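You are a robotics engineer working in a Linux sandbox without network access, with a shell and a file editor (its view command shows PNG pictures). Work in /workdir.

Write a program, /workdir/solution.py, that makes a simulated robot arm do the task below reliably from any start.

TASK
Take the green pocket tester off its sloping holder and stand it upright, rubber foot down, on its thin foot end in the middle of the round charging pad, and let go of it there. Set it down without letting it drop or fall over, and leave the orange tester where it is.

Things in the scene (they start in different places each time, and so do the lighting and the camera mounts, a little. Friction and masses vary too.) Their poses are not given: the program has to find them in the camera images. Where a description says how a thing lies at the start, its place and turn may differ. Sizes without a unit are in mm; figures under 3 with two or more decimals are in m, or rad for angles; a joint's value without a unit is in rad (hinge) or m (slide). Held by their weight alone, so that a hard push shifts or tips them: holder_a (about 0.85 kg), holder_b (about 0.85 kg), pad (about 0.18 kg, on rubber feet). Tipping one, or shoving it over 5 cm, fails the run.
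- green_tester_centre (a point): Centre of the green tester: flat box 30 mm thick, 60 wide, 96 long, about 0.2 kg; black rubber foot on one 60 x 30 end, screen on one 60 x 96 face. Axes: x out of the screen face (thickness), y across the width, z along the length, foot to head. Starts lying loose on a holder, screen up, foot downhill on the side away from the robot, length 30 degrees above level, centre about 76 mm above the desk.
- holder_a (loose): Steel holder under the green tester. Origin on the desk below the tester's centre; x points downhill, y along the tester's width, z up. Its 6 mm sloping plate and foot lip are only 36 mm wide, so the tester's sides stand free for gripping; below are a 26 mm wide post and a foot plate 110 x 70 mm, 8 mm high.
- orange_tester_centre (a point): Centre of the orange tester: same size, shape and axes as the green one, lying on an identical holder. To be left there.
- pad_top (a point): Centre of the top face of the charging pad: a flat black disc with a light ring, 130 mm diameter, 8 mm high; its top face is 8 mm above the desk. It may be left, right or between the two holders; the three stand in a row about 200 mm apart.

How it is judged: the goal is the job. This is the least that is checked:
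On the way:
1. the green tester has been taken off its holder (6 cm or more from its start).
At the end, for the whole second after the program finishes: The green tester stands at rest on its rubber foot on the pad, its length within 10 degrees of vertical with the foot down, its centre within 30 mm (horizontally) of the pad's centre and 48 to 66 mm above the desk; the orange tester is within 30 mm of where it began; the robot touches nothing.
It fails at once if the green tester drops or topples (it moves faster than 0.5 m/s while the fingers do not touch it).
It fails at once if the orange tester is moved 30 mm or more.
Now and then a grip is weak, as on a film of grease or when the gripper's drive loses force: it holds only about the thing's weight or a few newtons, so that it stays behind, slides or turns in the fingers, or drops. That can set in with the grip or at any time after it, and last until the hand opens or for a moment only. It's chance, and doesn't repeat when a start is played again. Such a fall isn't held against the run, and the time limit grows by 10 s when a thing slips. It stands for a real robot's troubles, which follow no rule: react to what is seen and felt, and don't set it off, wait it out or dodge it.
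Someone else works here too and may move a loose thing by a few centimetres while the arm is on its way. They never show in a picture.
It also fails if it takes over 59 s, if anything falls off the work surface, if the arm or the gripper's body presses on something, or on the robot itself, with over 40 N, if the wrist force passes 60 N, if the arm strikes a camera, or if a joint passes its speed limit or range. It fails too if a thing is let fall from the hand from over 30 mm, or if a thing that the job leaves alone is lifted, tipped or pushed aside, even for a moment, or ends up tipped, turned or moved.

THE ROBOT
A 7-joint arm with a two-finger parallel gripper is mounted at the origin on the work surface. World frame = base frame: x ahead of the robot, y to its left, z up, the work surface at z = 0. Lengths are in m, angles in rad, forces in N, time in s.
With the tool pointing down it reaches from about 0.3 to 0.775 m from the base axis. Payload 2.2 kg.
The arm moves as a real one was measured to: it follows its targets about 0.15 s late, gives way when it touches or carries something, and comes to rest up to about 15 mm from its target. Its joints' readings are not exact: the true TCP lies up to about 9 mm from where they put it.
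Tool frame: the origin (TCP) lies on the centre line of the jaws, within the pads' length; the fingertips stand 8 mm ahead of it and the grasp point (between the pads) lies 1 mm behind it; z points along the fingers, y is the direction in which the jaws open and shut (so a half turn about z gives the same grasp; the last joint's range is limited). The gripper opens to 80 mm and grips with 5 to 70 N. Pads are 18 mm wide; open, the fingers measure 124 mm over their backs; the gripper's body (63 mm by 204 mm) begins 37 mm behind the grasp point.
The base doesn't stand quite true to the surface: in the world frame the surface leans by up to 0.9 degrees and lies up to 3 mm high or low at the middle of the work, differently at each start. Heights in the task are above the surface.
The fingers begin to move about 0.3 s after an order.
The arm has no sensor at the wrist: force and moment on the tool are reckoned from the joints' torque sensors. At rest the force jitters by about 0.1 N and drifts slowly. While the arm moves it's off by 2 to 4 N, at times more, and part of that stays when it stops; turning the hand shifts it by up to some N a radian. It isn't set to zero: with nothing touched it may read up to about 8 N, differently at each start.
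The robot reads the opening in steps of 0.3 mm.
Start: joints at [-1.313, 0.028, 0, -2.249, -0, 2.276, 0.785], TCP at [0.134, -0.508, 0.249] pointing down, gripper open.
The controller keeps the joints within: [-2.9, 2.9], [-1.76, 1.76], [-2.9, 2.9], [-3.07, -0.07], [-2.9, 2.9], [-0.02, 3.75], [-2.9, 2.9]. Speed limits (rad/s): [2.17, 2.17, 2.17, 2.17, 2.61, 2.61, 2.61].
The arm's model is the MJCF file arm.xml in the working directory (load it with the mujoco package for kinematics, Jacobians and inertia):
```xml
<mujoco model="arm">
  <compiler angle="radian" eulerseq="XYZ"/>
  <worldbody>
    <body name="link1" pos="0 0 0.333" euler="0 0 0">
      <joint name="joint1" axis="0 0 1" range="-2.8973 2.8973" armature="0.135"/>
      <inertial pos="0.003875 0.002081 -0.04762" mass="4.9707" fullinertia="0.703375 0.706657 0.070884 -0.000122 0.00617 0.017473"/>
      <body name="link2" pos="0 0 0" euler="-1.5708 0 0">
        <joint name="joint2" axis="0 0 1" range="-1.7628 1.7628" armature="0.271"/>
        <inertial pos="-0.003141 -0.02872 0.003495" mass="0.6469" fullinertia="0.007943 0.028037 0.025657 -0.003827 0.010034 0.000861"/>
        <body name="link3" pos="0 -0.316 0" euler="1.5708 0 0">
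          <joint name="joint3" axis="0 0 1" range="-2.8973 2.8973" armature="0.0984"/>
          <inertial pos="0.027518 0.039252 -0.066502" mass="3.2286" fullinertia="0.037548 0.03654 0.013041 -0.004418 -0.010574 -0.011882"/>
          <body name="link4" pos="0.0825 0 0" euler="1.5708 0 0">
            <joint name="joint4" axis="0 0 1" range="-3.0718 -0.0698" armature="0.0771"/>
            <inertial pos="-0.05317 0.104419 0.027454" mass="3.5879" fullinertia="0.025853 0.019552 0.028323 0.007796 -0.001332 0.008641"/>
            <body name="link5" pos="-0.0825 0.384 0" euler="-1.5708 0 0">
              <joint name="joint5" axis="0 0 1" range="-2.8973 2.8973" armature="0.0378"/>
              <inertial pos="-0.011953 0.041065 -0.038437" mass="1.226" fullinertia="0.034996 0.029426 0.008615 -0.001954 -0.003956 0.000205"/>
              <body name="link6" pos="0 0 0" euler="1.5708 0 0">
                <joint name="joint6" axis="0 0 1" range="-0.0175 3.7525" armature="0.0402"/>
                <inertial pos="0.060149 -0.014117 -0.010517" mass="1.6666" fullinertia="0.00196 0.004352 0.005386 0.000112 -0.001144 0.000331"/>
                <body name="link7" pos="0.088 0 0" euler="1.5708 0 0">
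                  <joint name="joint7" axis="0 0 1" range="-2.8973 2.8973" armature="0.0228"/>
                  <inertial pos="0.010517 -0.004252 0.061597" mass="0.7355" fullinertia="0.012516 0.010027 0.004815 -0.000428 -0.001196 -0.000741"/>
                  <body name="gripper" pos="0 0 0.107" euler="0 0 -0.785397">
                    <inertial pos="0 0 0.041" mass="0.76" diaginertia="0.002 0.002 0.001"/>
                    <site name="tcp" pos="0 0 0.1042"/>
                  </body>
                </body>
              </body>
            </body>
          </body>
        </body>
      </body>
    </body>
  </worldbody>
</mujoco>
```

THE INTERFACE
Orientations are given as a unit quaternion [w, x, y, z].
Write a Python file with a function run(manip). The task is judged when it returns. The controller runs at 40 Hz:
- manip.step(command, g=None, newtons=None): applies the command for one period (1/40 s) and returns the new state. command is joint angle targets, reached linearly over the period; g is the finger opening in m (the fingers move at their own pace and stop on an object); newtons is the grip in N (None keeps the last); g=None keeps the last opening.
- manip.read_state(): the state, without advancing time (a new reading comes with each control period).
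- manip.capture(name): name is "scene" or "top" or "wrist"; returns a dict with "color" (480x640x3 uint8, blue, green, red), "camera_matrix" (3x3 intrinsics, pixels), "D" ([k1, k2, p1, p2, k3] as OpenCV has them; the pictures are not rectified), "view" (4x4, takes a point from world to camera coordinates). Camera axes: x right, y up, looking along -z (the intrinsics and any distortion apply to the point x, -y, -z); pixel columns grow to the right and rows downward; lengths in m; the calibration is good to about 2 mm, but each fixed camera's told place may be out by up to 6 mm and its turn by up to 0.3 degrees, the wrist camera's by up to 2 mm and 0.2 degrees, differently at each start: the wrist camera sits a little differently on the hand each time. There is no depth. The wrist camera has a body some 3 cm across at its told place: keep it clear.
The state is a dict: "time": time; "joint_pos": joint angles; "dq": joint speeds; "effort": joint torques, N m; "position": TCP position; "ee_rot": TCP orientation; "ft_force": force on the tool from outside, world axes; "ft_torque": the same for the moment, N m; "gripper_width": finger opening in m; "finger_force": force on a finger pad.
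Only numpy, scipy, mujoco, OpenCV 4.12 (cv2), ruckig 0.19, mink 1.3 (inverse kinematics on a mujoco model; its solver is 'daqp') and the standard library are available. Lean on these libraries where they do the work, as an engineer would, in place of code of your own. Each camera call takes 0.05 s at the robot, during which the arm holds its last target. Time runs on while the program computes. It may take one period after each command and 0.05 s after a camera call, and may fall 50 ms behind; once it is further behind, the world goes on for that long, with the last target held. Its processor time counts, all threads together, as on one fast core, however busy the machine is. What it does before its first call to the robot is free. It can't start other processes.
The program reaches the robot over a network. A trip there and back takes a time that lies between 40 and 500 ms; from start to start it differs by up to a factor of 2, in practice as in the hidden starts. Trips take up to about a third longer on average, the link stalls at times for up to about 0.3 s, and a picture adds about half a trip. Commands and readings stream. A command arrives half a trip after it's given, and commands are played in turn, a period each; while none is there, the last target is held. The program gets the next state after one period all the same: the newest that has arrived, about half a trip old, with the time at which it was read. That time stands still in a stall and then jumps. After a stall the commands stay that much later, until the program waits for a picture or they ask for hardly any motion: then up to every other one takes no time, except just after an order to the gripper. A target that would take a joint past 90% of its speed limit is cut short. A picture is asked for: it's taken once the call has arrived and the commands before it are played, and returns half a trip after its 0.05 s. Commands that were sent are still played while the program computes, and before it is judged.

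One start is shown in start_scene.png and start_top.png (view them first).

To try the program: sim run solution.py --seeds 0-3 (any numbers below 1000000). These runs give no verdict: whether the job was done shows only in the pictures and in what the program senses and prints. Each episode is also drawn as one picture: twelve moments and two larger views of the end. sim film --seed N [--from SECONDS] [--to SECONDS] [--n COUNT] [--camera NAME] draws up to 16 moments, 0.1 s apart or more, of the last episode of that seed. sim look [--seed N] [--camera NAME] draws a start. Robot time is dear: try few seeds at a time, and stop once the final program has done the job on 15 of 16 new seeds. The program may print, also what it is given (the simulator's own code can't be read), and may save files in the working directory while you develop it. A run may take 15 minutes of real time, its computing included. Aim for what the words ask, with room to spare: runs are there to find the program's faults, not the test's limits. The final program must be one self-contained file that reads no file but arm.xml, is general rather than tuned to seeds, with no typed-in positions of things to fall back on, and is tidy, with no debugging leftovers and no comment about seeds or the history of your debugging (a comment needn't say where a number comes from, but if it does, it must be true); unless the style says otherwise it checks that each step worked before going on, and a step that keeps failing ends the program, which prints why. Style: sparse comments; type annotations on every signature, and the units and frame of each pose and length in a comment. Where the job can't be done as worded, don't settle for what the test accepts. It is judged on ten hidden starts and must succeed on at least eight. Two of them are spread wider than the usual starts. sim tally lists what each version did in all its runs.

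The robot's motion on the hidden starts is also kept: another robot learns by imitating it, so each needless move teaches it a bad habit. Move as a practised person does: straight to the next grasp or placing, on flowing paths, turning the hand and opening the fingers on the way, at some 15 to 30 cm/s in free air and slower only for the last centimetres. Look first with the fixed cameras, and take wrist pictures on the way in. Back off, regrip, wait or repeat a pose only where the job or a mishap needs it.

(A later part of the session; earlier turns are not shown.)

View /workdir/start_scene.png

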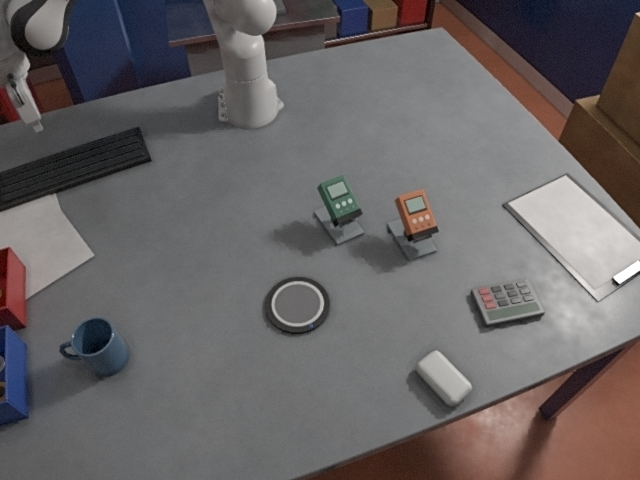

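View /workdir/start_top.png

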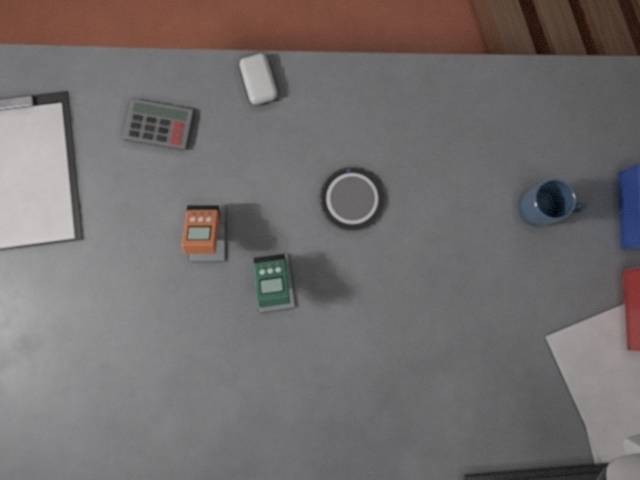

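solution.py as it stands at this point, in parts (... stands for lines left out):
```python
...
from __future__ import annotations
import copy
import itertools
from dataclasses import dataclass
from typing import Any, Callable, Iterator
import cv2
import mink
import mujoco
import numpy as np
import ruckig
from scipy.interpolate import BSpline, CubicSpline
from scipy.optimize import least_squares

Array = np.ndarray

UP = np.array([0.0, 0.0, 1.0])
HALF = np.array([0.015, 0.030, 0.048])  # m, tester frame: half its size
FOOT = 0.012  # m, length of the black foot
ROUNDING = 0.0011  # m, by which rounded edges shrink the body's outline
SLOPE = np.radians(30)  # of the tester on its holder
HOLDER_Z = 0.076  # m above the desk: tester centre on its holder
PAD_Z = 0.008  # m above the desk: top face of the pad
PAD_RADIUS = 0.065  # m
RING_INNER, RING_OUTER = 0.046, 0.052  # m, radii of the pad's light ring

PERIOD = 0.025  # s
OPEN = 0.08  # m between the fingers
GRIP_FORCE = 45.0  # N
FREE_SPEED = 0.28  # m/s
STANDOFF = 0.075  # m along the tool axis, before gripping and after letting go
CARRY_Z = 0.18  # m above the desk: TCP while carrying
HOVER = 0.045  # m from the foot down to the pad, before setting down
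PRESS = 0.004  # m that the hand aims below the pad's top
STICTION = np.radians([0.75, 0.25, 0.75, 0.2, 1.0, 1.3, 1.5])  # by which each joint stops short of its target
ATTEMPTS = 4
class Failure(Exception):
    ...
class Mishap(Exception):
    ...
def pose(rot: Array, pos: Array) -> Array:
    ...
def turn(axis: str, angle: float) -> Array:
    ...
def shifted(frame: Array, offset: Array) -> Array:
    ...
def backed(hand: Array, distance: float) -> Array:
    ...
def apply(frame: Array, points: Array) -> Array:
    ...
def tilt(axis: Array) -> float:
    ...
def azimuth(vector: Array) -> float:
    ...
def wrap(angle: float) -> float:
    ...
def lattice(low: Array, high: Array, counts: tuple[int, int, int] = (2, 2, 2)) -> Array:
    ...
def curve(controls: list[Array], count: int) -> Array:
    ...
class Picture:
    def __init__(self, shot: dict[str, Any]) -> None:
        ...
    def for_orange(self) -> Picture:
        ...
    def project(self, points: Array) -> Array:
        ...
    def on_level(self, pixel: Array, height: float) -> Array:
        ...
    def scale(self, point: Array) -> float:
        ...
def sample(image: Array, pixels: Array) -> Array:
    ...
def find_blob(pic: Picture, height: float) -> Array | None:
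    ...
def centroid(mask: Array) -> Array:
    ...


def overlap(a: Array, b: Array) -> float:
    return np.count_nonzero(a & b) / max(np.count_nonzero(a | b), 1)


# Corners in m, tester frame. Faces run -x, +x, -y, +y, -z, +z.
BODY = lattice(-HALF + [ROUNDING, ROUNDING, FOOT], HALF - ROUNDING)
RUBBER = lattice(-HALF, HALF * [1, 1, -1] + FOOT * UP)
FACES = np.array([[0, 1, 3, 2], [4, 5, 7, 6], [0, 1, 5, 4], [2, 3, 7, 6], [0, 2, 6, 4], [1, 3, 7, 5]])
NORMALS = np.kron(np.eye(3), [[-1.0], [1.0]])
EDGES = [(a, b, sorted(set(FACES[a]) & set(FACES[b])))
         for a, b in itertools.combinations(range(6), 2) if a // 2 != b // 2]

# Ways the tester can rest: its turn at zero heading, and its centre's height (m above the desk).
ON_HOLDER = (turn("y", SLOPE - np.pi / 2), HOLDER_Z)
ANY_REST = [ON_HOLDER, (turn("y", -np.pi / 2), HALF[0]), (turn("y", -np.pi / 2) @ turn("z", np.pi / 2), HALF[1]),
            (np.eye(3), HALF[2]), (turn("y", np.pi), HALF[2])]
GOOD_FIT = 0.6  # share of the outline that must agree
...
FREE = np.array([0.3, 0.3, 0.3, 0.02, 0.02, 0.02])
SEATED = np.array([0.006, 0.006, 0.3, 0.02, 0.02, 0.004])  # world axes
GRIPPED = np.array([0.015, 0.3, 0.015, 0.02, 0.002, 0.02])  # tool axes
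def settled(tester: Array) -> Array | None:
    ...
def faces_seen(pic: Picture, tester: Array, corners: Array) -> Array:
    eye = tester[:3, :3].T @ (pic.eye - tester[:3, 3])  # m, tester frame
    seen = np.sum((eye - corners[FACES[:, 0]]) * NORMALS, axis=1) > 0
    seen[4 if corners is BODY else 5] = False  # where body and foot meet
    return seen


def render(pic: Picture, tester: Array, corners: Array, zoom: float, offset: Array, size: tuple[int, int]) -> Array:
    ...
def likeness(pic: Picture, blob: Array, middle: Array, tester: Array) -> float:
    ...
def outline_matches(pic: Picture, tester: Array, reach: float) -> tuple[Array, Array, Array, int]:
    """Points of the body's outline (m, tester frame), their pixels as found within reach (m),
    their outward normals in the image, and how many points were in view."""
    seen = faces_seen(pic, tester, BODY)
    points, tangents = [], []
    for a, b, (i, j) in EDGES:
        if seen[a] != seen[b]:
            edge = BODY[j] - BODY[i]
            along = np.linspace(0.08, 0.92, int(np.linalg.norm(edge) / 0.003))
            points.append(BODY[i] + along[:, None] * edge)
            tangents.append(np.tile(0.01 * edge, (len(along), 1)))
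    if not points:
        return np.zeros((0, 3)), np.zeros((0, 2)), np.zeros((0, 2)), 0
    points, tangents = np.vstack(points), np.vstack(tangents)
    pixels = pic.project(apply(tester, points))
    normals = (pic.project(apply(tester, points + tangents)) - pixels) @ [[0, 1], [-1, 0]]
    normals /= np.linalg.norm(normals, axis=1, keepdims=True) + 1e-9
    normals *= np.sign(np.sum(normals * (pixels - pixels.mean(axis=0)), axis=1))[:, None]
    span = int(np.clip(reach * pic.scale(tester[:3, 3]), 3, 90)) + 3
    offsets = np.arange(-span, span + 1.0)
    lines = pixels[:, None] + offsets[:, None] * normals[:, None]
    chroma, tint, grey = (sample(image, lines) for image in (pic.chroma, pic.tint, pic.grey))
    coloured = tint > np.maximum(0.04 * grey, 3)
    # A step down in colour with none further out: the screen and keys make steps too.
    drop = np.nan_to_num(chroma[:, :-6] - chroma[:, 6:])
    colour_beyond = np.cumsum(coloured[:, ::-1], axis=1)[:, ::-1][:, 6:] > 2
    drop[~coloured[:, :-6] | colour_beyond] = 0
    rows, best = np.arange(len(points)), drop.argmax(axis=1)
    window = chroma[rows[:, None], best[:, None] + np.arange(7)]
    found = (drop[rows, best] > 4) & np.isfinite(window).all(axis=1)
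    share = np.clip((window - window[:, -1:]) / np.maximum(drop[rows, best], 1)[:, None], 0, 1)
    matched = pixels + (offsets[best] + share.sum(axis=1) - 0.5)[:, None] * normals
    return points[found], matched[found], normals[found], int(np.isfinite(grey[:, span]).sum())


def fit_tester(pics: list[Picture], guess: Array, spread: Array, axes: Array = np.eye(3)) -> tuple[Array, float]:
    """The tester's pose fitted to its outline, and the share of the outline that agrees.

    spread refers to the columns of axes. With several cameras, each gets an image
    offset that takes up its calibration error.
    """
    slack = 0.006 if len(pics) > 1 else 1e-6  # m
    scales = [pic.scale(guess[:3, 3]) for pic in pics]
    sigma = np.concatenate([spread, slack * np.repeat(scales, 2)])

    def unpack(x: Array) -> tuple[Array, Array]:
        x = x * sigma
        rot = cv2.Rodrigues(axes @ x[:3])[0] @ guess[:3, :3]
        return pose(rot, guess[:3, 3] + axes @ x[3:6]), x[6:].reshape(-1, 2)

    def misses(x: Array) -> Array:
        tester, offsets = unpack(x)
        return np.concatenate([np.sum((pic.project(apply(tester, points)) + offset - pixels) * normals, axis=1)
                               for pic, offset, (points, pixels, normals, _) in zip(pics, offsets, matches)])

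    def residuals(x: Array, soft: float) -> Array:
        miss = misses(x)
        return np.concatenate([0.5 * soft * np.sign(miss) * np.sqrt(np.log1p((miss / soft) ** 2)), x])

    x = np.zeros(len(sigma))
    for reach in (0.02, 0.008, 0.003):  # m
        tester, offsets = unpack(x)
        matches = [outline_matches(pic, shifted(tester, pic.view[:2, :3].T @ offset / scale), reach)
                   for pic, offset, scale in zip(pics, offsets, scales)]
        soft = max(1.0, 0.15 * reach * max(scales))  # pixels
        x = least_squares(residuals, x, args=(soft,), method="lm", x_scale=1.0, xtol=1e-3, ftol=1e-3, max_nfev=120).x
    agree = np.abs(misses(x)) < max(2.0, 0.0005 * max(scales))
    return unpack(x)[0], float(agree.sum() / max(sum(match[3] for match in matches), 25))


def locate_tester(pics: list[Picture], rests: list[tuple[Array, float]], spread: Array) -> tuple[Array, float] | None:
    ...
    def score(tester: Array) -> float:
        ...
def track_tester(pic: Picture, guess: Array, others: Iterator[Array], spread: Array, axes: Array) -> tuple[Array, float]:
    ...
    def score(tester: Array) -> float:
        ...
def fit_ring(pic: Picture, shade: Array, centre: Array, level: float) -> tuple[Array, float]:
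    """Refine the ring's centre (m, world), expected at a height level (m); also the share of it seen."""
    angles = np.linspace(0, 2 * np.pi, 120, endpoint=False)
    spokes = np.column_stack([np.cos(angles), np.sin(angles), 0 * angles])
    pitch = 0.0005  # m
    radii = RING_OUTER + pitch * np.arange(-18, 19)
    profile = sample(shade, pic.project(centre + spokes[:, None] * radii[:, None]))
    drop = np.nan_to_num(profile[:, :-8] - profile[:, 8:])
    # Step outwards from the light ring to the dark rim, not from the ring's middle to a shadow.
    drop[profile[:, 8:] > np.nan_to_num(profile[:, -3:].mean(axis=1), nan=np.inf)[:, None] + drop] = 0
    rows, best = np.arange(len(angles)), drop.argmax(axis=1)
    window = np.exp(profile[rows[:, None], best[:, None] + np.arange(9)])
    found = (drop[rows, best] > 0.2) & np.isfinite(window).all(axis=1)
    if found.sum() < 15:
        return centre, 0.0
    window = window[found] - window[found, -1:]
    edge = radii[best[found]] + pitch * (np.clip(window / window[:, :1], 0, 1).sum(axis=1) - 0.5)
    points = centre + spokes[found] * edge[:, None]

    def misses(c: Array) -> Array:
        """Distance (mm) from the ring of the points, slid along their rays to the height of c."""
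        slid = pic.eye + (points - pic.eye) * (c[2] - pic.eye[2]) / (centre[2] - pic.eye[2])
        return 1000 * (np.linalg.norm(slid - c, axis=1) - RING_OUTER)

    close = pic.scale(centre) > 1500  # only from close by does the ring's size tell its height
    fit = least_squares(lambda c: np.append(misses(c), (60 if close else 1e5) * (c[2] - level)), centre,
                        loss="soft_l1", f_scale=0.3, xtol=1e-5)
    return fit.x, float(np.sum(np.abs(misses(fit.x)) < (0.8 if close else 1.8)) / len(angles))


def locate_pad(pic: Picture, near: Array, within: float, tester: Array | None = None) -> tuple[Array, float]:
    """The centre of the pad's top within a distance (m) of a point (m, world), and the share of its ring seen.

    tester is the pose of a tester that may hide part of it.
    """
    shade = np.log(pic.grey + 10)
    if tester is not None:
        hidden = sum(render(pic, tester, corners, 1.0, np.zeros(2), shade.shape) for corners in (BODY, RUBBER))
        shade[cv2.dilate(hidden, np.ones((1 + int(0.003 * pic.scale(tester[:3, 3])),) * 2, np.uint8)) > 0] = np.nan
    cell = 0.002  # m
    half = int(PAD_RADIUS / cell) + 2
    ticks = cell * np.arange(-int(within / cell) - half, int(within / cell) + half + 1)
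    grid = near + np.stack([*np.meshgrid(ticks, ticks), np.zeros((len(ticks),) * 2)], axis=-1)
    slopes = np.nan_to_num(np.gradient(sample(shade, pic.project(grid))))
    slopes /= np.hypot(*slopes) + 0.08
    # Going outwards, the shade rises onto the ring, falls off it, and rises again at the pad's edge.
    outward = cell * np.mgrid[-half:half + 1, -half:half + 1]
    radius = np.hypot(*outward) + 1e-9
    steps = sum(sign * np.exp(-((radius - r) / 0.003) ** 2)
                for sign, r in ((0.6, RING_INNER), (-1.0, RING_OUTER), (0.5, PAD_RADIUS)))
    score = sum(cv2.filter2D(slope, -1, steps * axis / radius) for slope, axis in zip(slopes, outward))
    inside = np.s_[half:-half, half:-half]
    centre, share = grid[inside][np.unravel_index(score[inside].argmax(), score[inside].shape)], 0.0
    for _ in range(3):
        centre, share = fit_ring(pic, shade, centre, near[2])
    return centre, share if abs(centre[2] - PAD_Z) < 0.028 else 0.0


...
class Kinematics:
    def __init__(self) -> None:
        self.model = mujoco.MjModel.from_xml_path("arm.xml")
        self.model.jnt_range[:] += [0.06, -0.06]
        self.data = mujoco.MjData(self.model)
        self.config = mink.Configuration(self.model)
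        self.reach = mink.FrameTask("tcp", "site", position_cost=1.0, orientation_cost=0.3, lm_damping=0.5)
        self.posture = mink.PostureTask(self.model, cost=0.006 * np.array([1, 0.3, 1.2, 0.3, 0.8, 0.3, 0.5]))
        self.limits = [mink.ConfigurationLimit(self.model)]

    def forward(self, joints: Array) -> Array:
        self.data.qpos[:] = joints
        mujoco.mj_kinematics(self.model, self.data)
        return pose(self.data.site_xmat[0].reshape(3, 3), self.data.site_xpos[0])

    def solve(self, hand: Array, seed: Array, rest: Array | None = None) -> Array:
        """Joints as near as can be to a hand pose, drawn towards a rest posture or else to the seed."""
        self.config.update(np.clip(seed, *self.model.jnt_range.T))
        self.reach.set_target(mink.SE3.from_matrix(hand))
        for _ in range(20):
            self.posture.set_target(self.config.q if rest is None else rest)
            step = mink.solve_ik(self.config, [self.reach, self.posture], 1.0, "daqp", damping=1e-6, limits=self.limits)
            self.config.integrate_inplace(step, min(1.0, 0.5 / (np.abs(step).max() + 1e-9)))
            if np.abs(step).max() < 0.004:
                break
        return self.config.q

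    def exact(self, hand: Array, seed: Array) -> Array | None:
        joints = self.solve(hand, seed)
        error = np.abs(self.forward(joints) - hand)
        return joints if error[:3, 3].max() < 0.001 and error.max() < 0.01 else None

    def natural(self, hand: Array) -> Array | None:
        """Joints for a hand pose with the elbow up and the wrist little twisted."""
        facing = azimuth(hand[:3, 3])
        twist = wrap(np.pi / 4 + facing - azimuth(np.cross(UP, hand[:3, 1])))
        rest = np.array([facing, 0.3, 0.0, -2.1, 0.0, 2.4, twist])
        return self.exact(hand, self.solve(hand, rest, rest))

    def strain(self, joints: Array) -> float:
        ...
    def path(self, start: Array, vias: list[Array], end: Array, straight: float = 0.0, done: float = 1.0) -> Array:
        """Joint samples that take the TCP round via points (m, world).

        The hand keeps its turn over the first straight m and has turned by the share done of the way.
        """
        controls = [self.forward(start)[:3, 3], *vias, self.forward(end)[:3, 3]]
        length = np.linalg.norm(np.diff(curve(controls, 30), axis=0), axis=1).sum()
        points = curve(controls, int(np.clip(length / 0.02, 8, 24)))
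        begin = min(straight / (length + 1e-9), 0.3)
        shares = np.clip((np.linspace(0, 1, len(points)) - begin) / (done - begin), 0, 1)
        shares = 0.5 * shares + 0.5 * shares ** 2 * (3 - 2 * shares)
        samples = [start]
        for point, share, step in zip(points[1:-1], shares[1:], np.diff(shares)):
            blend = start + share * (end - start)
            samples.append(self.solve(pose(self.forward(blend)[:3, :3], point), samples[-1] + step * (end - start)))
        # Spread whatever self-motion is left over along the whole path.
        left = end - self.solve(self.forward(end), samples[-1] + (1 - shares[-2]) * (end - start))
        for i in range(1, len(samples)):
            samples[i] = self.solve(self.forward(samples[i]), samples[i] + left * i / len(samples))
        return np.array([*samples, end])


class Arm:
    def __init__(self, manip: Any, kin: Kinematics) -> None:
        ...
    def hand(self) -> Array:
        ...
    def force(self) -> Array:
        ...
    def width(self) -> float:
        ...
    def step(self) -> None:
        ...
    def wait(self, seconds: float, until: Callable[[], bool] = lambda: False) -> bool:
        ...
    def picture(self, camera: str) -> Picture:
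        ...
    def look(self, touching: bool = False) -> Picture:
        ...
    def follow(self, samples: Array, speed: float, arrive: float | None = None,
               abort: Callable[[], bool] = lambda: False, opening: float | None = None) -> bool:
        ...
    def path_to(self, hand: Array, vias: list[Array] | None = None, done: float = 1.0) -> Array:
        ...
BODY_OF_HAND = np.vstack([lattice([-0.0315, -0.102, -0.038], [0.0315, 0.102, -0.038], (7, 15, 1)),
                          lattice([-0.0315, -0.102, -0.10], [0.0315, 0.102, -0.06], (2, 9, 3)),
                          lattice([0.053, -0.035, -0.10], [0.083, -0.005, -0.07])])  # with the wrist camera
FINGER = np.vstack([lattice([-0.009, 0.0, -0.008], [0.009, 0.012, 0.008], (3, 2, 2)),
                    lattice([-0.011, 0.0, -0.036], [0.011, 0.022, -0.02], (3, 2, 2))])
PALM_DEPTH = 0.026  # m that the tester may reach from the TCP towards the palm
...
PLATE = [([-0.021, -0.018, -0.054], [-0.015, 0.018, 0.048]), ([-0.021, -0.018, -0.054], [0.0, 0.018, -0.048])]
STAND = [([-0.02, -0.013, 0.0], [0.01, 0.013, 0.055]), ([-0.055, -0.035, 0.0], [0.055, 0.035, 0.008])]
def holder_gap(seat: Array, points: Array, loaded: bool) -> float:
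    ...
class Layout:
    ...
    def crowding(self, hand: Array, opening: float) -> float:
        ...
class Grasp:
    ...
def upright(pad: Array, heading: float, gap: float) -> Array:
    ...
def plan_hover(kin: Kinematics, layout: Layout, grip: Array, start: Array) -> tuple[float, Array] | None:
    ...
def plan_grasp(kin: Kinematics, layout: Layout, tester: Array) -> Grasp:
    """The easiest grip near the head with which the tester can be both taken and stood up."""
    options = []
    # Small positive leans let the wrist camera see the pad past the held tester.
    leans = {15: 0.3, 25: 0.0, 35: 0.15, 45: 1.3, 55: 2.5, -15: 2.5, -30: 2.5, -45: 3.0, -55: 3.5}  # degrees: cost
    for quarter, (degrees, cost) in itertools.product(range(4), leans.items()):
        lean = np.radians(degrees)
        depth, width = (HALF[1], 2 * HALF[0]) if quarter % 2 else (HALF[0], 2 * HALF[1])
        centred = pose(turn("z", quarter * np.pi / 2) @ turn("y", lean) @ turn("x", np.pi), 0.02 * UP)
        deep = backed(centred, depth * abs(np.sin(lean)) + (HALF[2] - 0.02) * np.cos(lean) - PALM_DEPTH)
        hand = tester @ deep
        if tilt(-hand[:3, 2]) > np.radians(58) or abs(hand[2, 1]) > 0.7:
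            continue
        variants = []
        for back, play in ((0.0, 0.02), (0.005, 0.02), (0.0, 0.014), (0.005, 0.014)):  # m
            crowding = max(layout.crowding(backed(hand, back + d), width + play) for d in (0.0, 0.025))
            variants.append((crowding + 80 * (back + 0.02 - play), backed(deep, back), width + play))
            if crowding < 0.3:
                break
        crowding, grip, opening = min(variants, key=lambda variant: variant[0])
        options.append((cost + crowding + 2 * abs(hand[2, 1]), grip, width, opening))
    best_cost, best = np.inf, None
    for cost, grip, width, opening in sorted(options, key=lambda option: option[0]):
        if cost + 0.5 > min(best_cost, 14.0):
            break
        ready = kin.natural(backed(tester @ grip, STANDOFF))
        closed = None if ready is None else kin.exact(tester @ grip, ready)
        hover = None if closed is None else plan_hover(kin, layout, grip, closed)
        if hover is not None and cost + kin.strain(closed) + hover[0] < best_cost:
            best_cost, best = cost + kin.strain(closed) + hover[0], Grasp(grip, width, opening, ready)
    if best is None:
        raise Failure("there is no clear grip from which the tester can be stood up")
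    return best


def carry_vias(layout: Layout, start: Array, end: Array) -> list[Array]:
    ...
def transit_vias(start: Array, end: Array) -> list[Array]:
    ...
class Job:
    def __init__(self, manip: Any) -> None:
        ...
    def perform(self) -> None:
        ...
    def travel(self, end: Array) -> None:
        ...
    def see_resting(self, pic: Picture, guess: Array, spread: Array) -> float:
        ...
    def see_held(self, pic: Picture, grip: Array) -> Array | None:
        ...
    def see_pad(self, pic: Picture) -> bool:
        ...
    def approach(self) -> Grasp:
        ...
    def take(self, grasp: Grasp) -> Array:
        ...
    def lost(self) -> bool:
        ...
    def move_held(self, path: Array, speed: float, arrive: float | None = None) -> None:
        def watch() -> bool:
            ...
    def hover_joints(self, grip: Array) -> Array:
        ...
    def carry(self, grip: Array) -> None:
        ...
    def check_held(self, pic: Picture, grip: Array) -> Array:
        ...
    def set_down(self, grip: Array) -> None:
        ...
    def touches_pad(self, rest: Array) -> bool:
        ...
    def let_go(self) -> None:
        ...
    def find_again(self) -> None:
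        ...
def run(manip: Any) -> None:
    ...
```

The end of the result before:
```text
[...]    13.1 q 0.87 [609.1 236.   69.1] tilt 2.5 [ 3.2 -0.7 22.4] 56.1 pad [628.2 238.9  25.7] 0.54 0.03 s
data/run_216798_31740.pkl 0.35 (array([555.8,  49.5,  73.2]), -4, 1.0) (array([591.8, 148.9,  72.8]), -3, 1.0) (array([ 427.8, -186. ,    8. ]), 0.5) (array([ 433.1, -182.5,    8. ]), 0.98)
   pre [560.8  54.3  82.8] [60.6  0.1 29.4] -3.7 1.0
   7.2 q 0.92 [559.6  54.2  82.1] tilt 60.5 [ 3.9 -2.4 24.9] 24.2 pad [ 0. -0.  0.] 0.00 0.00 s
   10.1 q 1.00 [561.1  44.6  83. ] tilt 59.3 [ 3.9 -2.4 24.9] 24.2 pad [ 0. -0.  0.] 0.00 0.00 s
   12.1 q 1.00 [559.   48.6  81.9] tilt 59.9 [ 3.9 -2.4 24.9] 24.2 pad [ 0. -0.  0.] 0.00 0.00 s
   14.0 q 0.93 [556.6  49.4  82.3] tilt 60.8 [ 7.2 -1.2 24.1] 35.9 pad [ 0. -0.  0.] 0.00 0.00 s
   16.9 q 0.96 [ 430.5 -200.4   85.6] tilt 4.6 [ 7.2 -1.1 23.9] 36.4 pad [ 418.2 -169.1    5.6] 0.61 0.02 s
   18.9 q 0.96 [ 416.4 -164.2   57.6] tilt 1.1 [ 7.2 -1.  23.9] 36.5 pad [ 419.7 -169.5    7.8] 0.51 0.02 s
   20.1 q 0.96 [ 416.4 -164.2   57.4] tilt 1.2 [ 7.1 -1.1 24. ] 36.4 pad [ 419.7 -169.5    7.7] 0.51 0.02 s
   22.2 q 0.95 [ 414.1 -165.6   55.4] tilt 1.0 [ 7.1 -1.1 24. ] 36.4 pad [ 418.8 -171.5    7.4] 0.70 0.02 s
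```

```bash
cd /workdir; cat > dev/f.py <<'E'
import sys,pickle,glob,time;sys.path.insert(0,'.')
from solution import *
ims=[]
for f in ['data/run_216782_24245.pkl','data/run_216785_8312.pkl']:
    log,shots=pickle.load(open(f,'rb'));P=[Picture(s[3]) for s in shots[:3]]
    g=locate_tester(P[:2],[ON_HOLDER],SEATED);T,q=fit_tester([P[2]],g[0],SEATED);p=P[2]
    pts,pix,n,_=outline_matches(p,T,.003);print(np.sum((p.project(apply(T,pts))-pix)*n,1).round(1))
    im=cv2.resize(shots[2][3]['color'],None,fx=2.5,fy=2.5,interpolation=cv2.INTER_CUBIC)
    px=p.project(apply(T,BODY))*2.5+.75
    for F in FACES[faces_seen(p,T,BODY)]: cv2.polylines(im,[(px[F]*8).astype(np.int32)],True,(0,0,255),1,cv2.LINE_AA,3)
    for x in pix: cv2.circle(im,(x*2.5+.75).astype(int),2,(0,255,255),-1)
    ims.append(im[:1000,650:1450])
cv2.imwrite('pics/a.png',np.hstack(ims))
E
python dev/f.py
```

View /workdir/pics/a.png

```text
[ 3.9  3.3  3.9  4.   3.9  4.   4.8  4.8  4.9  5.   5.1  5.   5.2  5.8
  5.3  5.9  5.9  6.1  6.7 -3.2 -3.1 -3.1 -3.2 -3.  -2.9 -2.9 -2.2 -2.
 -2.1 -2.  -2.  -2.1 -1.9 -1.9 -1.1 -1.1 -1.8 -0.9 -0.9 -0.3 -0.2 -0.2
 -0.  -0.  -0.1  0.  -0.1 -0.1 -0.2 -0.8 -0.8 -1.  -1.  -1.1 -1.1 -1.2
 -1.7 -1.9 -2.  -2.1 -2.1 -2.8 -2.8 -2.9 -3.  -3.  -3.7 -3.6 -3.8 -3.9
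 -3.9 -4.  -4.   3.3  3.7  3.2  3.   2.9  2.8  2.1  2.1  2.   1.8  1.2
  1.1  1.   1.   0.8  0.1 -0.  -0.1 -0.7  2.9  1.1  0.  -0.2 -1.9 -2.9
 -3.1 -2.1 -0.1  8.3  7.2  6.1  5.1  2.2  1.1  1.   0.8 -0. ]
[ 0.9  0.3  1.   1.1  1.1  1.   1.1  1.1  1.1  1.1  1.1  1.2  1.1  1.1
  1.2  1.2  1.2  1.2  1.  -0.9 -0.9 -1.  -0.9 -0.9 -1.  -0.2 -0.8 -0.1
 -0.9 -1.  -0.9 -0.1 -0.2 -0.7 -0.9 -0.1 -0.1 -0.2 -0.1 -0.2 -0.1 -0.
 -0.7 -0.7 -0.  -0.1 -3.9 -4.  -3.9 -4.  -4.1 -4.  -4.1 -4.1 -4.2 -4.2
 -4.8 -4.2 -4.2 -4.8 -4.2 -4.9 -4.9 -4.9 -4.8 -4.9 -5.  -5.  -5.1 -5.2
 -5.8 -6.  -5.9 -0.   0.8  0.8  0.8  0.   0.9  0.8  0.2  0.2  0.3  0.9
  0.8  0.8  0.1  1.   0.9  0.2  0.2  1.   0.1 -0.1 -0.8 -1.1 -1.8 -2.
 -2.7 -1.9 -0.2 -1.  -1.  -1.  -1.1 -1.2 -1.2 -2.1 -2.1 -2.2]
```

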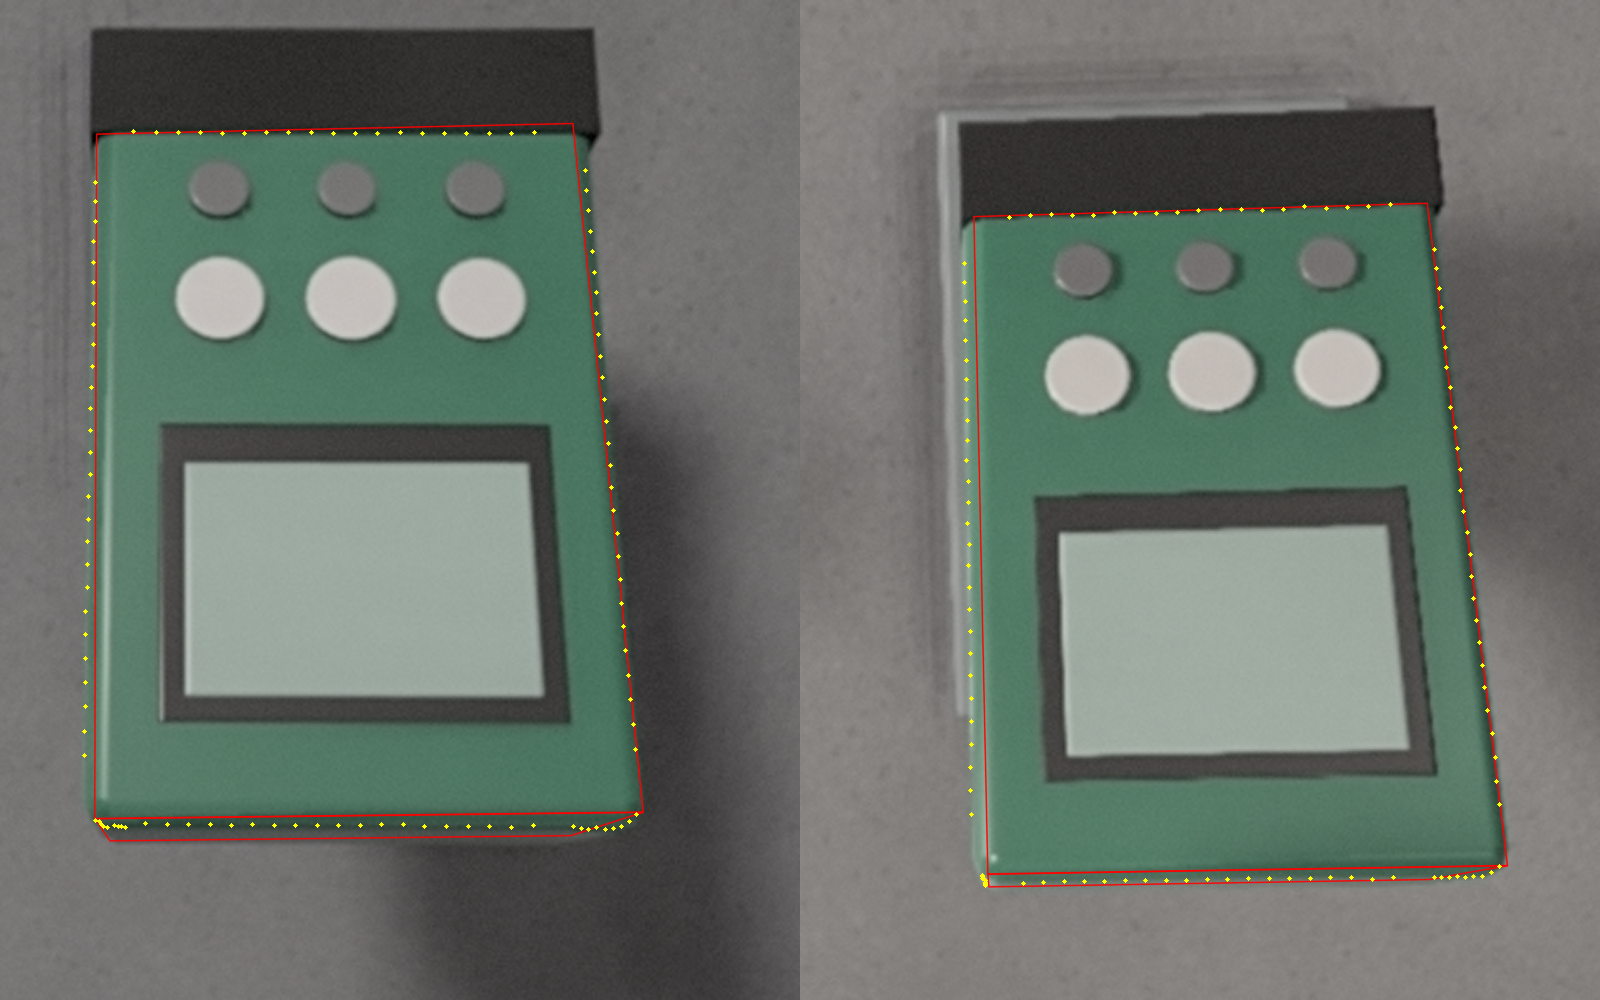

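```bash
cd /workdir; python - <<'E'
s=open('solution.py').read()
def rep(a,b):
    global s
    assert s.count(a)>=1,a
    s=s.replace(a,b)
def between(a,b,new):
    global s
    i=s.index(a);j=s.index(b,i);s=s[:i]+new+s[j:]
rep("ROUNDING = 0.0011  # m, by which rounded edges shrink the body's outline","ROUNDING = 0.003  # m, radius of the body's edges\nINSET = 0.0003  # m by which the body is slimmer than the foot")
rep("BODY = lattice(-HALF + [ROUNDING, ROUNDING, FOOT], HALF - ROUNDING)\n","BODY = lattice(-HALF + [INSET, INSET, FOOT], HALF - INSET)\nCORE = lattice(BODY[0] + [ROUNDING, ROUNDING, 0], BODY[-1] - ROUNDING)\n")
rep("seen[4 if corners is BODY else 5]","seen[5 if corners is RUBBER else 4]")
between("    seen = faces_seen(pic, tester, BODY)\n    points","    if not points:",'''    seen = faces_seen(pic, tester, CORE)
    eye = tester[:3, :3].T @ (pic.eye - tester[:3, 3])  # m, tester frame
    points, tangents = [], []
    for a, b, (i, j) in EDGES:
        if seen[a] == seen[b]:
            continue
        edge, ray = CORE[j] - CORE[i], eye - CORE[i]
        across = np.cross(edge, ray / np.linalg.norm(ray))
        along = np.linspace(0.05, 0.95, int(np.linalg.norm(across) / 0.0025))
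        bulge = NORMALS[a] if b == 4 else across / np.linalg.norm(across) * np.sign(across @ (NORMALS[a] + NORMALS[b]))
        points += list(CORE[i] + along[:, None] * edge + ROUNDING * bulge)
        tangents += [0.01 * edge] * len(along)
''')
rep("points, tangents = np.vstack(points), np.vstack(tangents)","points, tangents = np.array(points), np.array(tangents)")
between("    span = int(np.clip(reach","    return points[found]",'''    scale = pic.scale(tester[:3, 3])
    blur = 10 if scale > 2000 else 6  # pixels across an edge
    span = int(np.clip(reach * scale, 3, 90)) + blur // 2
    offsets = np.arange(-span, span + 1.0)
    lines = pixels[:, None] + offsets[:, None] * normals[:, None]
    chroma, tint, grey = (sample(image, lines) for image in (pic.chroma, pic.tint, pic.grey))
    coloured = tint > np.maximum(0.04 * grey, 3)
    # A step down in colour with none further out: the screen and keys make steps too.
    drop = np.nan_to_num(chroma[:, :-blur] - chroma[:, blur:])
    colour_beyond = np.cumsum(coloured[:, ::-1], axis=1)[:, ::-1][:, blur:] > 1
    drop[~coloured[:, :-blur] | colour_beyond] = 0
    rows, best = np.arange(len(points)), drop.argmax(axis=1)
    window = chroma[rows[:, None], best[:, None] + np.arange(blur + 1)]
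    found = (drop[rows, best] > 4) & np.isfinite(window).all(axis=1)
    share = np.clip((window - window[:, -1:]) / np.maximum(drop[rows, best], 1)[:, None], 0, 1)
    matched = pixels + (offsets[best] + share.sum(axis=1) - 0.5)[:, None] * normals
''')
rep("soft = max(1.0, 0.15 * reach","soft = max(1.0, 0.25 * reach");rep("max(2.0, 0.0005 * max(scales))","max(2.0, 0.001 * max(scales))")
between("    close = pic.scale(centre) > 1500","def locate_pad",'''    fit = least_squares(lambda c: np.append(misses(c), 60 * (c[2] - level)), centre, loss="soft_l1", f_scale=0.3, xtol=1e-5)
    if pic.scale(centre) > 1500:
        return fit.x, float(np.mean(np.abs(misses(fit.x)) < 0.8) * found.mean())
    # From afar the ring's size does not tell its height.
    return pic.on_level(pic.project(fit.x), level), float(np.mean(np.abs(misses(fit.x)) < 1.8) * found.mean())


''')
between("        samples = [start]\n","\n\nclass Arm",'''        blends = start + shares[:, None] * (end - start)
        samples = [start]
        for point, blend, last in zip(points[1:-1], blends[1:], blends):
            hand = pose(self.forward(blend)[:3, :3], point)
            samples.append(self.solve(hand, samples[-1] + blend - last, self.on_course, blend))
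        return np.array([*samples, end])
''')
between("        self.posture = mink","        self.limits",'''        self.relaxed = mink.PostureTask(self.model, cost=0.006 * np.array([1, 0.3, 1.2, 0.3, 0.8, 0.3, 0.5]))
        self.on_course = mink.PostureTask(self.model, cost=0.03 * np.array([1, 0.5, 1, 0.5, 1, 0.5, 1]))
''')
rep('''seed: Array, rest: Array | None = None) -> Array:
        """Joints as near as can be to a hand pose, drawn towards a rest posture or else to the seed."""''','''seed: Array, posture: mink.PostureTask, rest: Array | None = None) -> Array:
        """Joints as near as can be to a hand pose, drawn towards a rest posture or else kept near the seed."""''')
rep("self.posture.set_target","posture.set_target");rep("[self.reach, self.posture]","[self.reach, posture]")
rep("joints = self.solve(hand, seed)","joints = self.solve(hand, seed, self.relaxed)");rep("self.solve(hand, rest, rest)","self.solve(hand, rest, self.relaxed, rest)")
between("        if hover is not None and cost","    if best is None",'''        if hover is not None:
            cost += kin.strain(closed) + hover[0] + 2 * max(0, np.linalg.norm(closed - ready) - 0.45)
            if cost < best_cost:
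                best_cost, best = cost, Grasp(grip, width, opening, ready)
''')
open('solution.py','w').write(s)
E
cat > dev/g.py <<'E'
import sys,pickle,glob,time;sys.path.insert(0,'.')
import solution as S
from solution import *
np.set_printoptions(precision=1,suppress=True,linewidth=170)
D=[]
for f in sorted(glob.glob('data/run*')):
    log,shots=pickle.load(open(f,'rb'));P=[Picture(s[3]) for s in shots[:2]];W=[Picture(s[3]) for s in shots if s[0]=='wrist']
    g=locate_tester(P,[ON_HOLDER],SEATED)[0];T=fit_tester([W[0]],g,SEATED)[0]
    pad=locate_pad(W[-1],locate_pad(P[1],np.array([.52,0,PAD_Z]),.4)[0],.07)[0]
    E=max((fit_tester([W[-1]],upright(pad,azimuth(-np.linalg.inv(W[-1].view)[:3,2]),0)@pose(np.eye(3),[a,b,0]),FREE) for a in(-.012,.012) for b in(-.015,.015)),key=lambda x:x[1])[0]
    D.append((W[0],W[2 if '216166' in f else 1],W[-2],W[-1],T,E,pad))
for ins,rho,foot in[(0,3,12),(0,4,12),(.3,2,12),(.3,3,12),(.6,2,12),(.6,3,12),(.3,3,11),(.3,3,13),(0,3,13),(0,4,13)]:
    S.ROUNDING=r=rho/1e3;i=ins/1e3;S.CORE[:]=lattice(-HALF+[i+r,i+r,foot/1e3],HALF-i-r);res=[];out=[]
    for a,b,c,d,T,E,pad in D:
        Ts=[fit_tester([p],g,FREE)[0] for p,g in((a,T),(b,T),(c,E),(d,E))]
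        for p,t in zip((a,b,c,d),Ts):
            pts,pix,n,_=outline_matches(p,t,.003);res.append(np.mean(np.minimum(2,np.abs(np.sum((p.project(apply(t,pts))-pix)*n,1)))))
        out.append(np.r_[np.degrees(np.arcsin(np.r_[Ts[0][2,[1,2]],Ts[1][2,[1,2]],Ts[3][2,:2]]))-[0,30,0,30,0,0],1000*(np.linalg.inv(Ts[0])@Ts[1])[[0,2],3],1000*(np.array([Ts[2][2,3],Ts[3][2,3]])-pad[2])-48])
    print(ins,rho,foot,'res %.3f'%np.mean(res),np.mean(out,0),np.std(out,0))
E
OMP_NUM_THREADS=1 python dev/g.py; OMP_NUM_THREADS=1 python dev/plan.py 40 | cut -c1-210
```

```text
0 3 12 res 0.449 [-0.2  0.9 -2.5  2.5 -0.  -1.1  0.8  2.4  0.4 -2.1] [1.9 2.9 3.  3.3 0.9 0.6 1.1 1.4 2.  1.3]
0 4 12 res 0.483 [-0.1  1.2 -2.7  2.9 -0.3 -1.2  0.9  2.3  1.1 -1.6] [2.3 3.1 2.7 2.9 1.7 0.6 1.1 1.7 2.  1.3]
0.3 2 12 res 0.453 [-0.2  1.  -2.4  2.4 -0.1 -1.2  0.5  2.1  0.6 -1.8] [2.  2.9 2.9 2.8 1.  0.6 1.  1.5 2.1 1.3]
0.3 3 12 res 0.478 [-0.2  1.3 -2.6  2.7 -1.  -1.2  0.6  2.   1.2 -1.2] [2.4 3.2 2.6 2.6 1.4 0.6 1.  1.7 2.1 1.2]
0.6 2 12 res 0.488 [-0.2  1.3 -2.   1.8 -0.4 -1.2  0.3  1.9  1.4 -0.9] [2.4 3.2 2.2 1.6 1.9 0.6 0.9 1.7 2.1 1.3]
0.6 3 12 res 0.492 [-0.1  1.7 -2.7  2.8 -1.7 -1.3  0.4  1.8  2.  -0.2] [2.9 3.4 2.7 2.5 1.9 0.6 0.9 1.9 2.1 1.4]
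0.3 3 11 res 0.500 [-0.1  2.1 -2.1  2.  -2.5 -1.3  0.9  3.2  2.2 -1.1] [3.3 3.5 2.2 1.7 2.1 0.6 1.  1.8 2.1 1.1]
0.3 3 13 res 0.430 [-0.3  0.3 -2.6  2.8  0.4 -1.1  0.2  1.   0.2 -1.3] [1.6 2.5 2.7 2.9 0.8 0.6 0.9 1.6 2.1 1.4]
0 3 13 res 0.425 [-0.3 -0.  -2.4  2.5  0.8 -1.   0.2  1.3 -0.6 -2.2] [1.3 2.1 2.8 3.  0.7 0.6 0.9 1.3 2.  1.4]
0 4 13 res 0.432 [-0.3  0.5 -2.   1.9  0.4 -1.1  0.1  1.2  0.1 -1.6] [1.5 2.5 2.4 1.8 0.7 0.5 0.8 1.5 2.  1.4]
[0.58 0.61 0.56] [ 0.16 -0.24  0.05] lean 25 cpu 0.09 0.01 0.03 T 3.5 v 0.28 a 0.8 dq 0.53 ddq 1.4 | T 2.3 v 0.21 a 1.3 dq 1.14 ddq 17.6 co 0.176 cl 0.023 z 0.17 [ 0.06 -0.63  3.52] [-1.76 -0.    0.79]
[0.64 0.56 0.5 ] [ 0.03  0.13 -0.19] lean 25 cpu 0.09 0.01 0.04 T 3.3 v 0.28 a 0.8 dq 0.78 ddq 1.9 | T 2.3 v 0.24 a 1.3 dq 1.12 ddq 9.5 co 0.019 cl 0.036 z 0.17 [-0.12  0.27  3.44] [-1.9  -0.    0.79]
[0.68 0.68 0.6 ] [ 0.02  0.21 -0.19] lean 25 cpu 0.05 0.02 0.04 T 3.3 v 0.28 a 0.8 dq 0.51 ddq 1.9 | T 2.4 v 0.22 a 1.3 dq 1.13 ddq 9.5 co 0.069 cl 0.036 z 0.17 [ 0.2  -0.17  3.37] [-1.42 -0.    0.79]
[0.65 0.66 0.51] [ 0.03  0.2  -0.22] lean 25 cpu 0.05 0.01 0.03 T 3.2 v 0.28 a 0.8 dq 0.54 ddq 1.7 | T 2.4 v 0.24 a 1.2 dq 1.11 ddq 9.7 co 0.058 cl 0.036 z 0.17 [ 0.04 -0.09  3.44] [-1.78 -0.    0.79]
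[0.58 0.44 0.64] [-0.23 -0.02  0.24] lean 35 cpu 0.17 0.01 0.09 T 2.7 v 0.26 a 0.8 dq 0.88 ddq 2.0 | T 3.2 v 0.25 a 1.2 dq 1.05 ddq 6.4 co 0.102 cl 0.035 z 0.17 [0.17 0.84 2.85] [-1.23  0.42  1.56]
[0.63 0.48 0.43] [ 0.15 -0.22 -0.04] lean 25 cpu 0.07 0.02 0.03 T 3.9 v 0.28 a 1.4 dq 1.31 ddq 8.1 | T 2.2 v 0.25 a 1.3 dq 1.11 ddq 10.3 co 0.049 cl 0.031 z 0.17 [-0.46  0.29  3.36] [-2.27 -0.    0.79]
[0.66 0.51 0.45] [-0.   -0.24  0.21] lean 25 cpu 0.04 0.01 0.03 T 3.2 v 0.28 a 0.8 dq 0.53 ddq 2.0 | T 2.3 v 0.25 a 1.2 dq 1.08 ddq 10.0 co 0.107 cl 0.037 z 0.17 [ 0.18 -0.23  3.39] [-2.06 -0.    0.79]
[0.68 0.67 0.54] [ 0.06 -0.2   0.2 ] lean 25 cpu 0.05 0.02 0.03 T 3.4 v 0.28 a 0.8 dq 0.64 ddq 3.4 | T 2.2 v 0.22 a 1.3 dq 1.15 ddq 8.7 co 0.103 cl 0.035 z 0.17 [ 0.3  -0.17  3.34] [-1.71 -0.    0.79]
[0.66 0.45 0.61] [ 0.24 -0.2   0.04] lean 25 cpu 0.05 0.02 0.05 T 3.9 v 0.28 a 0.8 dq 0.53 ddq 2.0 | T 2.3 v 0.22 a 1.3 dq 1.13 ddq 9.8 co 0.188 cl 0.027 z 0.17 [ 0.23 -0.08  3.31] [-1.52 -0.    0.79]
[0.67 0.65 0.63] [-0.17  0.24  0.04] lean 25 cpu 0.06 0.01 0.03 T 2.9 v 0.27 a 0.8 dq 0.56 ddq 2.5 | T 2.3 v 0.23 a 1.3 dq 1.14 ddq 10.3 co 0.092 cl 0.035 z 0.17 [ 0.32 -0.11  3.32] [-1.37 -0.    0.79]
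[0.66 0.43 0.61] [ 0.05 -0.23  0.2 ] lean 25 cpu 0.05 0.01 0.03 T 3.3 v 0.28 a 0.8 dq 0.52 ddq 1.6 | T 2.4 v 0.22 a 1.0 dq 1.16 ddq 8.6 co 0.197 cl 0.034 z 0.17 [ 0.07 -0.11  3.41] [-1.32 -0.    0.79]
[0.44 0.64 0.44] [ 0.16  0.05 -0.18] lean 45 cpu 0.11 0.01 0.04 T 3.4 v 0.28 a 0.8 dq 0.72 ddq 1.8 | T 2.6 v 0.24 a 1.2 dq 1.08 ddq 9.5 co 0.103 cl 0.034 z 0.17 [-0.09 -0.86  3.01] [-1.81 -0.    0.79]
[0.48 0.45 0.49] [ 0.02 -0.21  0.18] lean 35 cpu 0.06 0.02 0.03 T 3.0 v 0.27 a 0.8 dq 0.94 ddq 3.1 | T 2.4 v 0.20 a 1.1 dq 1.18 ddq 8.0 co 0.100 cl 0.033 z 0.17 [-0.34 -0.5   3.47] [-1.74 -0.    0.79]
[0.58 0.67 0.52] [-0.18 -0.01  0.2 ] lean 25 cpu 0.11 0.02 0.04 T 2.8 v 0.27 a 0.8 dq 1.14 ddq 6.8 | T 2.6 v 0.27 a 1.2 dq 1.16 ddq 8.3 co 0.034 cl 0.034 z 0.17 [ 0.42 -0.48  3.42] [-1.8  -0.    0.79]
[0.63 0.53 0.64] [ 0.14 -0.23  0.03] lean 35 cpu 0.13 0.01 0.05 T 3.6 v 0.28 a 0.8 dq 0.68 ddq 1.5 | T 2.2 v 0.22 a 1.1 dq 1.12 ddq 9.8 co 0.146 cl 0.035 z 0.17 [-0.16 -0.75  2.78] [-1.34  0.33  1.34]
[0.45 0.64 0.44] [ 0.24 -0.21  0.04] lean 45 cpu 0.10 0.01 0.04 T 3.6 v 0.28 a 0.8 dq 0.71 ddq 1.5 | T 2.3 v 0.22 a 1.0 dq 1.14 ddq 8.7 co 0.158 cl 0.034 z 0.17 [-0.1  -0.67  2.94] [-1.97 -0.    0.79]
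[0.64 0.65 0.55] [-0.15  0.02  0.17] lean 25 cpu 0.05 0.01 0.04 T 2.8 v 0.28 a 0.8 dq 0.62 ddq 1.6 | T 2.5 v 0.24 a 1.2 dq 1.00 ddq 10.4 co 0.028 cl 0.030 z 0.17 [ 0.04 -0.08  3.42] [-1.69 -0.    0.79]
[0.67 0.66 0.61] [ 0.17  0.05 -0.16] lean 55 cpu 0.23 0.01 0.10 T 3.8 v 0.28 a 0.8 dq 0.61 ddq 2.0 | T 2.5 v 0.27 a 1.2 dq 0.93 ddq 5.4 co 0.019 cl 0.039 z 0.22 [0.01 0.02 2.52] [-1.47 -0.74  0.03]
[0.66 0.57 0.57] [-0.18  0.02  0.16] lean 25 cpu 0.05 0.01 0.04 T 2.8 v 0.28 a 0.8 dq 0.74 ddq 1.5 | T 2.7 v 0.27 a 1.1 dq 1.07 ddq 7.0 co 0.055 cl 0.037 z 0.22 [-0.12  0.12  3.37] [-1.62 -0.    0.79]
[0.62 0.67 0.57] [-0.07 -0.16  0.19] lean 25 cpu 0.05 0.01 0.04 T 3.0 v 0.27 a 0.8 dq 0.72 ddq 2.1 | T 2.5 v 0.23 a 1.2 dq 1.12 ddq 10.5 co 0.015 cl 0.035 z 0.17 [-0.06  0.24  3.49] [-1.56 -0.    0.79]
[0.44 0.55 0.61] [ 0.18 -0.17  0.03] lean 45 cpu 0.18 0.01 0.06 T 3.5 v 0.28 a 0.8 dq 0.73 ddq 1.6 | T 2.5 v 0.22 a 1.0 dq 1.10 ddq 7.9 co 0.078 cl 0.033 z 0.17 [-0.06 -0.8   2.91] [-1.29  0.4   1.32]
[0.54 0.66 0.62] [ 0.04 -0.23  0.2 ] lean 45 cpu 0.24 0.01 0.10 T 3.2 v 0.27 a 0.8 dq 0.58 ddq 1.4 | T 2.4 v 0.22 a 1.0 dq 1.06 ddq 7.5 co 0.143 cl 0.034 z 0.17 [0.1  0.47 2.98] [-1.25 -0.51  0.07]
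[0.46 0.6  0.5 ] [-0.05 -0.16  0.22] lean 45 cpu 0.12 0.01 0.04 T 2.8 v 0.27 a 0.8 dq 0.66 ddq 1.8 | T 2.6 v 0.22 a 1.1 dq 1.14 ddq 10.3 co 0.064 cl 0.034 z 0.17 [0.16 0.79 3.08] [-1.44 -0.    0.79]
[0.63 0.55 0.68] [ 0.22 -0.26 -0.  ] lean 35 cpu 0.17 0.01 0.08 T 3.9 v 0.28 a 0.8 dq 0.68 ddq 1.6 | T 2.4 v 0.23 a 1.2 dq 1.00 ddq 7.9 co 0.141 cl 0.036 z 0.17 [-0.17 -0.69  2.81] [-1.24  0.42  1.55]
[0.66 0.44 0.64] [-0.2   0.04  0.22] lean 25 cpu 0.14 0.01 0.05 T 2.8 v 0.27 a 0.8 dq 0.61 ddq 1.6 | T 2.6 v 0.25 a 1.2 dq 1.01 ddq 7.6 co 0.142 cl 0.036 z 0.17 [ 0.2  -0.14  3.36] [-1.19  0.17  1.2 ]
[0.6  0.63 0.63] [-0.22  0.17  0.03] lean 25 cpu 0.05 0.01 0.04 T 2.6 v 0.27 a 0.8 dq 0.69 ddq 1.7 | T 2.4 v 0.23 a 1.2 dq 1.14 ddq 9.4 co 0.072 cl 0.035 z 0.17 [ 0.11 -0.27  3.45] [-1.43  0.09  0.98]
[0.53 0.42 0.61] [-0.03 -0.23  0.19] lean 45 cpu 0.22 0.01 0.09 T 3.0 v 0.27 a 0.8 dq 0.57 ddq 1.4 | T 2.5 v 0.22 a 1.0 dq 1.04 ddq 8.2 co 0.091 cl 0.034 z 0.17 [0.1  0.57 2.98] [-1.31 -0.52  0.08]
[0.67 0.67 0.55] [ 0.24  0.05 -0.16] lean 25 cpu 0.05 0.01 0.04 T 3.9 v 0.28 a 0.8 dq 0.78 ddq 1.7 | T 2.6 v 0.26 a 1.2 dq 0.91 ddq 6.4 co 0.025 cl 0.028 z 0.17 [-0.04  0.02  3.31] [-1.71 -0.    0.79]
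[0.57 0.44 0.52] [ 0.05 -0.17  0.19] lean 15 cpu 0.10 0.02 0.03 T 4.7 v 0.28 a 10.3 dq 1.57 ddq 60.4 | T 2.5 v 0.21 a 1.6 dq 1.19 ddq 11.0 co 0.129 cl 0.015 z 0.17 [-0.82  0.51  3.47] [-1.98 -0.    0.79]
[0.6  0.63 0.65] [ 0.01 -0.17  0.17] lean 35 cpu 0.15 0.01 0.08 T 3.1 v 0.28 a 0.8 dq 0.56 ddq 1.9 | T 2.4 v 0.22 a 0.9 dq 1.09 ddq 7.1 co 0.047 cl 0.034 z 0.17 [0.14 0.23 3.25] [-1.25  0.42  1.55]
[0.68 0.51 0.46] [ 0.02 -0.15  0.22] lean 25 cpu 0.05 0.01 0.04 T 3.4 v 0.28 a 0.8 dq 0.92 ddq 2.0 | T 2.4 v 0.25 a 1.2 dq 1.08 ddq 9.5 co 0.071 cl 0.024 z 0.17 [-0.21  0.17  3.37] [-1.98 -0.    0.79]
[0.47 0.64 0.57] [ 0.2  -0.25  0.02] lean 45 cpu 0.10 0.01 0.04 T 3.5 v 0.28 a 0.8 dq 0.69 ddq 1.5 | T 2.4 v 0.22 a 1.0 dq 1.14 ddq 8.3 co 0.141 cl 0.034 z 0.17 [-0.11 -0.59  3.02] [-1.34  0.14  0.96]
[0.51 0.51 0.67] [ 0.23 -0.21 -0.03] lean 35 cpu 0.16 0.01 0.08 T 3.8 v 0.28 a 0.8 dq 0.69 ddq 1.5 | T 2.6 v 0.23 a 1.1 dq 0.92 ddq 8.5 co 0.104 cl 0.035 z 0.17 [-0.13 -1.05  2.84] [-1.31  0.43  1.54]
[0.57 0.42 0.61] [ 0.03 -0.18  0.2 ] lean 35 cpu 0.12 0.01 0.07 T 3.1 v 0.28 a 0.8 dq 0.61 ddq 1.5 | T 2.6 v 0.21 a 1.0 dq 1.06 ddq 8.8 co 0.098 cl 0.033 z 0.17 [0.39 0.91 3.26] [-1.34  0.33  1.34]
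[0.57 0.6  0.46] [-0.03 -0.15  0.24] lean 35 cpu 0.09 0.01 0.04 T 3.0 v 0.28 a 0.8 dq 0.65 ddq 1.6 | T 2.5 v 0.23 a 1.2 dq 1.10 ddq 9.1 co 0.032 cl 0.036 z 0.17 [-0.35 -0.73  3.26] [-1.8  -0.    0.79]
[0.54 0.49 0.44] [-0.02  0.17 -0.16] lean 35 cpu 0.13 0.01 0.03 T 3.0 v 0.28 a 0.8 dq 0.74 ddq 1.9 | T 2.5 v 0.20 a 0.9 dq 1.11 ddq 9.7 co 0.060 cl 0.037 z 0.17 [-0.16 -1.28  2.98] [-2.01 -0.    0.79]
[0.61 0.59 0.61] [-0.26 -0.02  0.18] lean 25 cpu 0.05 0.01 0.05 T 2.5 v 0.28 a 0.8 dq 0.73 ddq 1.7 | T 3.0 v 0.27 a 1.0 dq 1.01 ddq 5.3 co 0.056 cl 0.038 z 0.22 [-0.11  0.16  3.4 ] [-1.38 -0.    0.79]
[0.46 0.64 0.63] [-0.19 -0.04  0.18] lean 45 cpu 0.20 0.01 0.10 T 2.3 v 0.27 a 0.8 dq 0.61 ddq 1.6 | T 2.8 v 0.24 a 1.1 dq 1.12 ddq 6.3 co 0.045 cl 0.034 z 0.17 [0.12 0.48 3.09] [-1.2   0.51  1.52]
[0.66 0.63 0.47] [ 0.23 -0.15  0.04] lean 25 cpu 0.05 0.01 0.03 T 3.9 v 0.28 a 0.8 dq 0.76 ddq 1.5 | T 2.2 v 0.25 a 1.3 dq 1.10 ddq 9.5 co 0.109 cl 0.022 z 0.17 [-0.05  0.04  3.35] [-2.15 -0.    0.79]
[0.42 0.5  0.68] [-0.03  0.15 -0.16] lean 55 cpu 0.45 0.01 0.14 T 2.7 v 0.27 a 0.8 dq 0.70 ddq 1.9 | T 2.8 v 0.21 a 0.9 dq 0.93 ddq 6.7 co 0.050 cl 0.033 z 0.17 [-0.   -0.1   2.95] [-1.39  0.85  1.7 ]
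```

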